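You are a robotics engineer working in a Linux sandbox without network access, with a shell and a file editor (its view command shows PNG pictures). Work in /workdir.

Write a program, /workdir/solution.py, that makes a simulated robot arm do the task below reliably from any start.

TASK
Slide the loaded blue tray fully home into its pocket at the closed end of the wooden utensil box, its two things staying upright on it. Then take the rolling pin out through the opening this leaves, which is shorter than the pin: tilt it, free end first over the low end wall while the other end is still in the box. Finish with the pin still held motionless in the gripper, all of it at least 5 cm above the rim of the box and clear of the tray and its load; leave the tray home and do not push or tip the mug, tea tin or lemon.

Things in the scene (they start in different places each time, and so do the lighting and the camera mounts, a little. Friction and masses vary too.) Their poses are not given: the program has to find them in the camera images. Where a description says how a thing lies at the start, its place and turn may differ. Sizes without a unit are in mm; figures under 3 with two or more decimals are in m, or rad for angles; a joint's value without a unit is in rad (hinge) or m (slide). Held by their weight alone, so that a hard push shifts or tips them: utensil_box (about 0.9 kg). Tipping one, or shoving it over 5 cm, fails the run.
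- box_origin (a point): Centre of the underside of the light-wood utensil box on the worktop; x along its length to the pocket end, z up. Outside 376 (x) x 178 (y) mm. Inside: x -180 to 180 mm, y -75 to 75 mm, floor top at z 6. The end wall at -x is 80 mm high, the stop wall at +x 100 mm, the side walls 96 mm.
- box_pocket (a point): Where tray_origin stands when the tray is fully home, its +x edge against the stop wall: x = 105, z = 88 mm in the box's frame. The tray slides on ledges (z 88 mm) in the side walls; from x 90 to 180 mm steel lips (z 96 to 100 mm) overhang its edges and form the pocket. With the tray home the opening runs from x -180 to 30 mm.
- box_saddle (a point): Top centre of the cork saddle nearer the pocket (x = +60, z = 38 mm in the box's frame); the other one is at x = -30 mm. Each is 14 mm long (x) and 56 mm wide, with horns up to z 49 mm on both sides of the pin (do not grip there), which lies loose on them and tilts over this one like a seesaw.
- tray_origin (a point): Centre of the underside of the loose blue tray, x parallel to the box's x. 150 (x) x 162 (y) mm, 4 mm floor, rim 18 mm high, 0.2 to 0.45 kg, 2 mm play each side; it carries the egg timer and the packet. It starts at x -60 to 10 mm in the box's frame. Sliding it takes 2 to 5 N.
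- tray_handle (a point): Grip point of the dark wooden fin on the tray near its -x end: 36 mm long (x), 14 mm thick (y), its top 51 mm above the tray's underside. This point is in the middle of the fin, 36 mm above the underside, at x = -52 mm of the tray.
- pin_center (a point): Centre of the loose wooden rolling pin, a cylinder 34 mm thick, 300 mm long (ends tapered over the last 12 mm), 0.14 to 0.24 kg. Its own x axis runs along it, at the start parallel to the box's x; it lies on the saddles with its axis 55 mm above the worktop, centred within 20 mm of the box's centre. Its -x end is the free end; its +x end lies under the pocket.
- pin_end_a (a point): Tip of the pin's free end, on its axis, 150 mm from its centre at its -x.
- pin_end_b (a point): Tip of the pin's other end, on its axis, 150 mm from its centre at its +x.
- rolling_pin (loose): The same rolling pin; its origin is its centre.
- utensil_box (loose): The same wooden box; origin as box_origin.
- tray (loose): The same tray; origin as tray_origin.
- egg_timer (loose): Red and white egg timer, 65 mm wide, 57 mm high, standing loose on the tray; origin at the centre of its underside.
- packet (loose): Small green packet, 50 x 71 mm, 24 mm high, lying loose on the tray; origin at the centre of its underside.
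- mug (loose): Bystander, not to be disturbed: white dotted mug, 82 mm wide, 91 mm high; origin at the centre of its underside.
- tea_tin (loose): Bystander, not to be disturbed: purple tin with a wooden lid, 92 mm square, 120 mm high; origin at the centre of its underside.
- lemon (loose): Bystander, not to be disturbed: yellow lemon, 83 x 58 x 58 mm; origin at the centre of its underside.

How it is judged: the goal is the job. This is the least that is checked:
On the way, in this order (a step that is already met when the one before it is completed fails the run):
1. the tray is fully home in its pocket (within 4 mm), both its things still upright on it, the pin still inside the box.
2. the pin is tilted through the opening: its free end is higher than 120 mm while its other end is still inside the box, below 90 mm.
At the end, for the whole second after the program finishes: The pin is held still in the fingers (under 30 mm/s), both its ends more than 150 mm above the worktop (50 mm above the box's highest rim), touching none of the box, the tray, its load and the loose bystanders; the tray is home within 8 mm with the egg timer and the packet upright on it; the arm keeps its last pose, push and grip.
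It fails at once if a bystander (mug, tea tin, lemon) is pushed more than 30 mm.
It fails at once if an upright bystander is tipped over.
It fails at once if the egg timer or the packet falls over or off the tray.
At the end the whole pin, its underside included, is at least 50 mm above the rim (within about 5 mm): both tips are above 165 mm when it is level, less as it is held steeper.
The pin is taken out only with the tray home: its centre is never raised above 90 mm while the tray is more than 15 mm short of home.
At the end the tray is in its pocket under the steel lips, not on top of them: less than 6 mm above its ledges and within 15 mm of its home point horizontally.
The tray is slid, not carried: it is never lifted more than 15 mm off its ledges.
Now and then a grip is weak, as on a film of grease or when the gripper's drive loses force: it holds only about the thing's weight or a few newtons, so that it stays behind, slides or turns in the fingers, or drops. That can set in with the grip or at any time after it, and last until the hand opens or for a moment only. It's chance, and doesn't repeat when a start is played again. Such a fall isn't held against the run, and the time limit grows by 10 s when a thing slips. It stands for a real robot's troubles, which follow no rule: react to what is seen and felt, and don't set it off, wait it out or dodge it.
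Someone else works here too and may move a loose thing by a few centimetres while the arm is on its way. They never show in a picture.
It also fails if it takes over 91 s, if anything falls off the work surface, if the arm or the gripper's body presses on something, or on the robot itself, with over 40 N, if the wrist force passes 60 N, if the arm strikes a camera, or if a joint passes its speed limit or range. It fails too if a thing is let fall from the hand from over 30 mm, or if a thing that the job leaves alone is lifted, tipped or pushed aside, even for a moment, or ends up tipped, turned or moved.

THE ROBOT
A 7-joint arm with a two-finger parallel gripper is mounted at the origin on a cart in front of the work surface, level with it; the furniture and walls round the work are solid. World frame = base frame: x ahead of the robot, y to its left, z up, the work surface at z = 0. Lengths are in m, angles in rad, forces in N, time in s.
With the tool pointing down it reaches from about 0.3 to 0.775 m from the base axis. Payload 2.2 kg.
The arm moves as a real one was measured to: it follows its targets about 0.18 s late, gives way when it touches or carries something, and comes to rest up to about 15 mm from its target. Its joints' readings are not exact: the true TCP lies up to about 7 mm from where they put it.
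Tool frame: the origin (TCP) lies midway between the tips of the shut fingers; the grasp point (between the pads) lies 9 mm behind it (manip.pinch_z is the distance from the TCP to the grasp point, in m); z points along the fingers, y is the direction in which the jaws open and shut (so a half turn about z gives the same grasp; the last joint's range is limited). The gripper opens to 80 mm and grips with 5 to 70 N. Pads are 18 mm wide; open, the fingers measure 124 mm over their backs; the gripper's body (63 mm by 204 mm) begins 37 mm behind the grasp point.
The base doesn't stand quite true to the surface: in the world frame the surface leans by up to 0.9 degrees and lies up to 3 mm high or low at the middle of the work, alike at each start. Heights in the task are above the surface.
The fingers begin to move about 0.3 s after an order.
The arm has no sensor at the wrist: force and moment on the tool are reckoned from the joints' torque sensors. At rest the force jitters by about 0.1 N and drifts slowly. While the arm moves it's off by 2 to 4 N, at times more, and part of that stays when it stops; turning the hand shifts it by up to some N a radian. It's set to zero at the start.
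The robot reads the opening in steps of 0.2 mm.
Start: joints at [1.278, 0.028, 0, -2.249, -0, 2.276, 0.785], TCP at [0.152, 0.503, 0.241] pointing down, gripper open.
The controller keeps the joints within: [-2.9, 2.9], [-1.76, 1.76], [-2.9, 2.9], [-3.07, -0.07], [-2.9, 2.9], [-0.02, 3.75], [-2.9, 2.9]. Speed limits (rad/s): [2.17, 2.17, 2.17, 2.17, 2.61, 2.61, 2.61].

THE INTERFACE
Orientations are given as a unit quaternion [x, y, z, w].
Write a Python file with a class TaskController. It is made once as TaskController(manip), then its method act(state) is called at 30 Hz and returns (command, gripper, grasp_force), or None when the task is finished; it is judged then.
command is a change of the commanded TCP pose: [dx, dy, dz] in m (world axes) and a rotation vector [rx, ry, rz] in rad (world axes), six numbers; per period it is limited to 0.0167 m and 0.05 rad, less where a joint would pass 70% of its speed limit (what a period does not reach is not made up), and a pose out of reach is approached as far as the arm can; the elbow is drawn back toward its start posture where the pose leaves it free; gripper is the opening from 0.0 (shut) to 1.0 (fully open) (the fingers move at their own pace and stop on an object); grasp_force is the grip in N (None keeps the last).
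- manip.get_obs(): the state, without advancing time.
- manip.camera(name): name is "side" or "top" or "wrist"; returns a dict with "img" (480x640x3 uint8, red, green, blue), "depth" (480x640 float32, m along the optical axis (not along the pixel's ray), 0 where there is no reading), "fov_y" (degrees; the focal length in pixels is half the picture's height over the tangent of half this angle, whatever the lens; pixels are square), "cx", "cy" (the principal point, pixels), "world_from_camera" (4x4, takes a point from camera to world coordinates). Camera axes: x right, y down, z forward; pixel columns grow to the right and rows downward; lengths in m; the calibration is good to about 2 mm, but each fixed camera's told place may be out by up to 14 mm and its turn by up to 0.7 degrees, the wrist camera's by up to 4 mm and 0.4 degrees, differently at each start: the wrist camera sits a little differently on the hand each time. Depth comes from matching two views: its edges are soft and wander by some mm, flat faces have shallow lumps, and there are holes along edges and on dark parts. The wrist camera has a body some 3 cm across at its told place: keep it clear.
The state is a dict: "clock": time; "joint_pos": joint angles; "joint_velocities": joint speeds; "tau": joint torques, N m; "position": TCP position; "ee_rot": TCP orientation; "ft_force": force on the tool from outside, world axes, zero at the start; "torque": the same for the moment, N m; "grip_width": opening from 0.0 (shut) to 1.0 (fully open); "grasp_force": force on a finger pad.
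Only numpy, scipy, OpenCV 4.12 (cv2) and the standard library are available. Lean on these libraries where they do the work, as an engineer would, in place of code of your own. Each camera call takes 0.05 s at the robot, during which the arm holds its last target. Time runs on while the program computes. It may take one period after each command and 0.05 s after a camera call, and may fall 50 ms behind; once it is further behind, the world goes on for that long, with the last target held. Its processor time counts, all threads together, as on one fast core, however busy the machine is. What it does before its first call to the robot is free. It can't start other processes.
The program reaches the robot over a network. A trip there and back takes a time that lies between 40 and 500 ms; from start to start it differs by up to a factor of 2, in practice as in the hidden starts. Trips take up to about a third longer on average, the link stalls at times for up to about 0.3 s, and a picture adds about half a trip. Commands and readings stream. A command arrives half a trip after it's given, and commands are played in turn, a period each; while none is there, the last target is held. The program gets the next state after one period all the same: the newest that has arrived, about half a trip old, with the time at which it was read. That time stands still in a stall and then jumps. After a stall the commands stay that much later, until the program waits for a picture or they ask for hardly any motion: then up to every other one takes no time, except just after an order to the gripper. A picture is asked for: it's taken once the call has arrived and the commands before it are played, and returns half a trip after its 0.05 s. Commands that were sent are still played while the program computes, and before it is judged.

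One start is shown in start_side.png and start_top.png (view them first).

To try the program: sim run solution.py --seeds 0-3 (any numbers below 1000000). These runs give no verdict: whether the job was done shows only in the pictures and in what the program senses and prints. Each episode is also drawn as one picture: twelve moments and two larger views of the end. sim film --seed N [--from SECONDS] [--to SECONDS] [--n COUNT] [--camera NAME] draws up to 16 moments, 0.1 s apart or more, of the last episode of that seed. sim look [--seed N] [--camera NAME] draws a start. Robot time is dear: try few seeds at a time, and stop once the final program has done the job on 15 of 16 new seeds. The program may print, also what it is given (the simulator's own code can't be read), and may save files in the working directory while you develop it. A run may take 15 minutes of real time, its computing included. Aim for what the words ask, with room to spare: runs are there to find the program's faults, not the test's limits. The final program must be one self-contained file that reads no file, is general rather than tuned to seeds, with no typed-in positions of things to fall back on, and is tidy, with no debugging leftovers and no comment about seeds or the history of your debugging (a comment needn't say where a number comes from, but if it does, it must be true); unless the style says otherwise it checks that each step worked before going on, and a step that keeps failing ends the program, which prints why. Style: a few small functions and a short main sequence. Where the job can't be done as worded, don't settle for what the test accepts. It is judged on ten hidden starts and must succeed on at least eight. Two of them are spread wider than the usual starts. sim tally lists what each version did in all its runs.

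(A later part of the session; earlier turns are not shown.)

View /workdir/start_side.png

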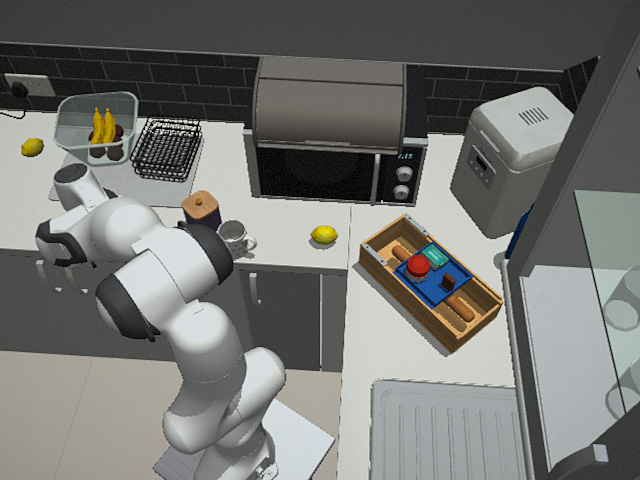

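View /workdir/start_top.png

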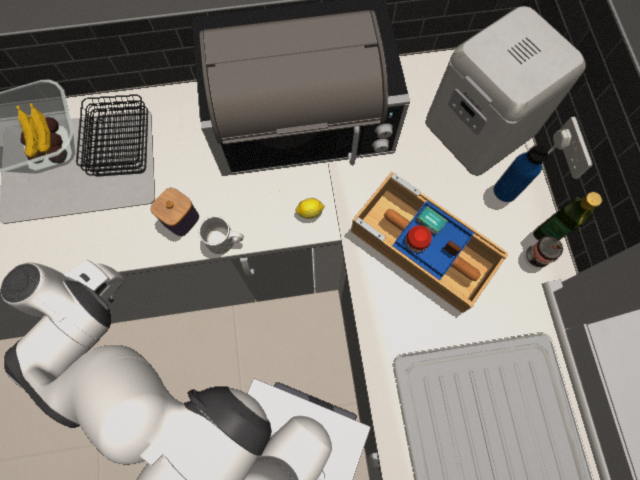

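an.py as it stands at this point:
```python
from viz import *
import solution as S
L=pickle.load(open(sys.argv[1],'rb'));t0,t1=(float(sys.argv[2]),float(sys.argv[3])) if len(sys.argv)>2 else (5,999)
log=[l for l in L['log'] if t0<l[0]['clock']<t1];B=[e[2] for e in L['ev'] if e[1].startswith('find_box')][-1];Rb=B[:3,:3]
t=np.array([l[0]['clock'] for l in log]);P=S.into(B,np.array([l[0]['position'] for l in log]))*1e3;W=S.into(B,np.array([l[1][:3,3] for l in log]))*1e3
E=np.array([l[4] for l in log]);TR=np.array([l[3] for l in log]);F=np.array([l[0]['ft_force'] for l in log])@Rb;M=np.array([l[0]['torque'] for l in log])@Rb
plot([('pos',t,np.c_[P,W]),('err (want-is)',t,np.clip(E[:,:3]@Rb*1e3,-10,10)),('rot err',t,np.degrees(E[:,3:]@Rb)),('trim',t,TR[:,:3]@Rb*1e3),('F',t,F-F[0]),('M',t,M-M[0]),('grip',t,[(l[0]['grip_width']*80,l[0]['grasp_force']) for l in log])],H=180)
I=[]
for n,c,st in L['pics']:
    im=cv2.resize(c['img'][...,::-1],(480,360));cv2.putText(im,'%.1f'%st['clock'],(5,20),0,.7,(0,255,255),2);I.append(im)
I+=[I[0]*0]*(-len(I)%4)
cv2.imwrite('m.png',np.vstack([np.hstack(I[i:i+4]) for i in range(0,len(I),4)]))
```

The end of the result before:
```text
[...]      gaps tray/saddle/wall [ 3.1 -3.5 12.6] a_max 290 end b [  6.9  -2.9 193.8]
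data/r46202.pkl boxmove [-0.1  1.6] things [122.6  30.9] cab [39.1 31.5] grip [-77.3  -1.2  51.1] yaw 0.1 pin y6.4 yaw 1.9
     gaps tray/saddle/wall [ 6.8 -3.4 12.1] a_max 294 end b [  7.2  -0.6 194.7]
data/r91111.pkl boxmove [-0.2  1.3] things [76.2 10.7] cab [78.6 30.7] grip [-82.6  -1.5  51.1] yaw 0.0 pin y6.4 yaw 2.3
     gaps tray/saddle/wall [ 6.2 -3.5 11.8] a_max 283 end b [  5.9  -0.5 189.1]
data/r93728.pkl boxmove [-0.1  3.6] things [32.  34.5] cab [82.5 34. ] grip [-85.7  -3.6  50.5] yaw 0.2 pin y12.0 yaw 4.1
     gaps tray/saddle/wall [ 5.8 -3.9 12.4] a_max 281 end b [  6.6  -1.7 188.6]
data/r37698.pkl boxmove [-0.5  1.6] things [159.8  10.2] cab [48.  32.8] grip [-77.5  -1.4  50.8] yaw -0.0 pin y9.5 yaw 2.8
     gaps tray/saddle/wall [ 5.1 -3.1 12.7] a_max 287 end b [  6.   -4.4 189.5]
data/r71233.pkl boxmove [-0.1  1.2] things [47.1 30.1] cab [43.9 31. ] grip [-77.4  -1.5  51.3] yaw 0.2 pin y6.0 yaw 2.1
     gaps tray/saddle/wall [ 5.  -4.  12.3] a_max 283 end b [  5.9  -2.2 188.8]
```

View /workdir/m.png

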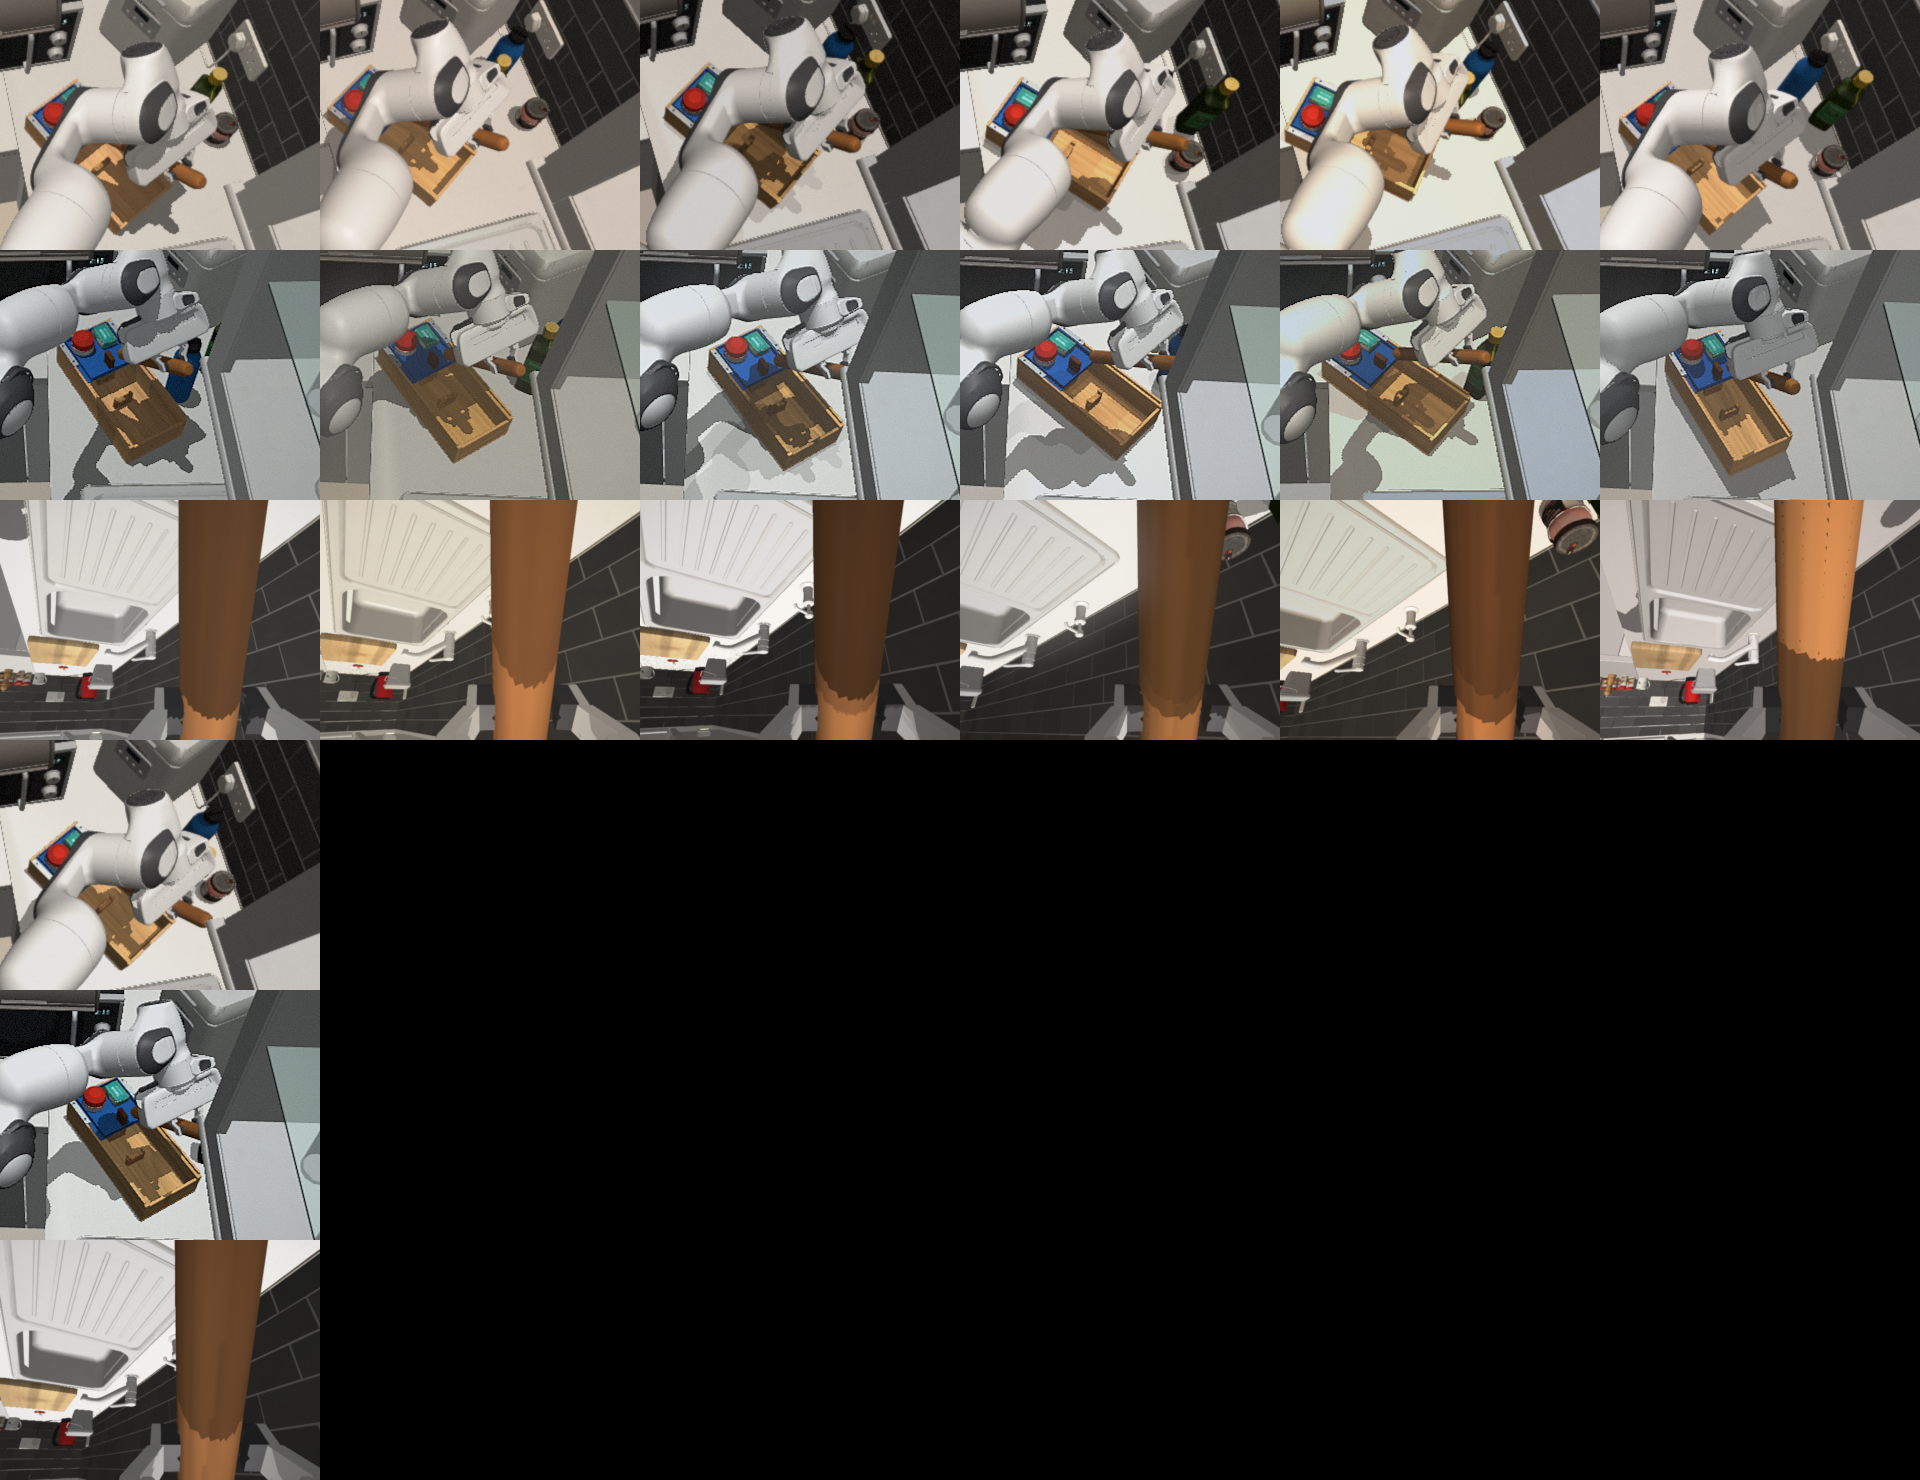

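```bash
cd /workdir; python3 an.py data/r93728.pkl 19 40
cat > inj.py <<'E'

_TC2=TaskController
class TaskController(_TC2):
    t0=None;over=False
    def act(s,st):
        if s.arm.holding and s.t0 is None:s.t0=st['clock']
        if s.arm.holding and MASK: st=dict(st,grasp_force=70.)
        if s.t0 and MASK: s.mm.get_obs=lambda:dict(s.mm.m.get_obs(),grasp_force=70.)
        r=super().act(st)
        if r is None or s.t0 is None or s.over or st['clock']<s.t0+AT:return r
        if r[1]>0 or st['clock']>s.t0+AT+DUR:s.over=True;return r
        return r[0],WID,5.
E
mk(){ (cat solution.py hook.py inj.py; echo "AT,DUR,WID,MASK=$2") > dev$1.py; sim run dev$1.py --seeds $1 | grep -v "find_box_r\|camera_err"; }
mk 9 0,99,0.,True; mk 10 10.5,99,0.,True;  mk 12 12,.5,.5,True
```

View /workdir/p.png

```text
seed 9: ran (58.39 s, 0.47 s of it while the program computed)
  peaks (forces smoothed over 0.04 s; joint_speed as a share of its limit): {'wrist_N': 4.49, 'joint_speed': 0.31}
  printed:
      5.8 find_box [ 665.6 -132.9    0.1] tilt 0.61 yaw 77.27 roll -0.55
      5.8 find_tray_edge -83.6
      8.0 find_box [ 665.  -129.6   -0.8] tilt 0.47 yaw 77.43 roll -0.52
      8.0 find_tray_edge -84.2
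     17.7 find_box [ 665.4 -131.6   -0.2] tilt 0.56 yaw 77.31 roll -0.57
     17.7 find_tray_edge 30.2
     17.7 find_pin [151.8  -0.2  54.7] tilt -0.07 yaw -0.04 roll 0.00
     24.2 find_held_pin [234.5  -8.2  -3.2] tilt 0.07 yaw -2.37 roll -0.09
     27.0 find_held_pin [234.8  -8.3   0.3] tilt -0.82 yaw -2.40 roll -0.22
     32.3 find_held_pin [233.9  -6.1  21.9] tilt -6.10 yaw -1.94 roll -0.41
    Backing off: the pin turned in the fingers (22 mm at its tip)
     37.6 find_box [ 666.3 -132.7   -0.1] tilt 0.55 yaw 77.28 roll -0.62
     37.6 find_tray_edge 30.2
     37.6 find_pin [62.   1.  31.9] tilt 15.00 yaw 1.53 roll -0.05
     46.1 find_held_pin [153.   -6.8  27.8] tilt -15.00 yaw -3.17 roll -0.73
     47.5 find_held_pin [153.4  -7.2  29.3] tilt -15.47 yaw -3.27 roll -0.92
     50.7 find_held_pin [154.   -6.2  27.4] tilt -14.93 yaw -3.17 roll -0.89
     52.6 find_held_pin [154.3  -6.4  26.3] tilt -14.72 yaw -3.37 roll -0.94
     55.6 find_held_pin [154.6  -6.5  28.2] tilt -14.91 yaw -3.03 roll -1.01
    END 55.0 w 33.0 /workdir/data/r91111.pkl
seed 9 drawn, picture: /workdir/pics/film_19_9.png
1 run
seed 10: ran (57.02 s, 0.55 s of it while the program computed)
  peaks (forces smoothed over 0.04 s; joint_speed as a share of its limit): {'wrist_N': 20.39, 'joint_speed': 0.32}
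  printed:
      5.5 find_box [ 641.  -113.5    0.2] tilt 0.61 yaw 63.33 roll -0.45
      5.5 find_tray_edge -80.2
      7.6 find_box [ 641.1 -110.8   -0.9] tilt 0.55 yaw 63.27 roll -0.40
      7.6 find_tray_edge -80.3
     17.0 find_box [ 641.2 -112.2   -0.1] tilt 0.56 yaw 63.36 roll -0.47
     17.0 find_tray_edge 30.0
     17.0 find_pin [170.6   0.4  54.4] tilt 0.01 yaw 0.19 roll 0.00
     23.3 find_held_pin [247.8  -5.8  -3. ] tilt 0.13 yaw -1.52 roll -0.02
     26.3 find_held_pin [248.1  -6.    0.1] tilt -0.58 yaw -1.57 roll -0.10
     31.7 find_held_pin [248.1  -6.2  -0.2] tilt -0.52 yaw -1.63 roll -0.10
     33.9 find_held_pin [248.1  -6.3  -1.3] tilt -0.39 yaw -1.64 roll -0.10
     36.8 find_held_pin [191.4  -0.7 158.6] tilt -39.80 yaw -0.58 roll -0.37
    Backing off: the pin turned in the fingers (170 mm at its tip)
     46.8 find_box [ 636.9 -110.6    0.1] tilt 0.51 yaw 60.11 roll -0.56
     46.8 find_tray_edge 30.3
     46.8 find_pin [-264.3  -83.8   19. ] tilt 1.01 yaw -8.86 roll -0.01
    Backing off: the pin lies where the fingers cannot get round it
     48.9 find_box [ 637.1 -110.7    0.1] tilt 0.51 yaw 60.05 roll -0.56
     48.9 find_tray_edge 30.1
     48.9 find_pin [-272.7  -83.    18.6] tilt 1.12 yaw -8.86 roll -0.02
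    Backing off: the pin lies where the fingers cannot get round it
     51.0 find_box [ 637.3 -110.7    0.2] tilt 0.51 yaw 60.07 roll -0.57
     51.0 find_tray_edge 30.0
     51.0 find_pin [-269.6  -83.7   19.1] tilt 0.91 yaw -8.99 roll 0.00
    Backing off: the pin lies where the fingers cannot get round it
     53.1 find_box [ 637.2 -110.7    0.2] tilt 0.52 yaw 60.06 roll -0.56
     53.1 find_tray_edge 30.3
     53.1 find_pin [-271.2  -82.8   18.3] tilt 1.33 yaw -8.60 roll -0.00
    Backing off: the pin lies where the fingers cannot get round it
    Giving up: the pin lies where the fingers cannot get round it
    END 54.4 w 64.0 /workdir/data/r92877.pkl
seed 10 drawn, picture: /workdir/pics/film_20_10.png
1 run
seed 12: ran (52.38 s, 0.47 s of it while the program computed)
  peaks (forces smoothed over 0.04 s; joint_speed as a share of its limit): {'wrist_N': 4.45, 'joint_speed': 0.39}
  printed:
      5.6 find_box [ 627.5 -165.2   -0.2] tilt 0.65 yaw 61.71 roll -0.47
      5.6 find_tray_edge -109.4
      8.0 find_box [ 629.  -162.6   -0.5] tilt 0.28 yaw 61.28 roll -0.61
      8.0 find_tray_edge -109.5
     18.1 find_box [ 627.5 -163.9   -0.5] tilt 0.62 yaw 61.73 roll -0.45
     18.1 find_tray_edge 29.7
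     18.1 find_pin [157.7   0.4  54.8] tilt -0.07 yaw 0.15 roll 0.00
     24.5 find_held_pin [235.   -6.4  -3.1] tilt 0.12 yaw -1.84 roll -0.04
     27.4 find_held_pin [235.   -6.8  -1. ] tilt -0.41 yaw -1.95 roll -0.04
     32.8 find_held_pin [235.   -7.4  -0.2] tilt -0.59 yaw -2.09 roll -0.04
     35.0 find_held_pin [235.   -6.7  -1.3] tilt -0.46 yaw -1.89 roll -0.04
     38.1 find_held_pin [354.9  -8.3 563.4] tilt -60.17 yaw -1.89 roll 0.56
    Backing off: the pin slipped out of the fingers
     41.8 find_box [ 628.8 -165.1   -0.2] tilt 0.58 yaw 61.57 roll -0.58
    Backing off: the tray's edge is not in view
     43.9 find_box [ 628.5 -165.5   -0.4] tilt 0.64 yaw 61.56 roll -0.55
     43.9 find_tray_edge 30.0
     43.9 find_pin [  61.  -110.7  134.3] tilt -21.89 yaw -36.84 roll -0.38
    Backing off: the pin lies where the fingers cannot get round it
     46.0 find_box [ 628.7 -165.4   -0.3] tilt 0.62 yaw 61.56 roll -0.56
     46.0 find_tray_edge 30.1
     46.0 find_pin [  61.4 -111.4  134.8] tilt -21.90 yaw -36.91 roll 0.26
    Backing off: the pin lies where the fingers cannot get round it
     48.2 find_box [ 628.8 -165.3   -0.3] tilt 0.59 yaw 61.57 roll -0.57
     48.2 find_tray_edge 30.2
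     48.2 find_pin [  61.1 -111.   134.5] tilt -21.93 yaw -36.77 roll -0.01
    Backing off: the pin lies where the fingers cannot get round it
    Giving up: the pin lies where the fingers cannot get round it
    END 49.4 w 64.0 /workdir/data/r71233.pkl
seed 12 drawn, picture: /workdir/pics/film_21_12.png
1 run
```

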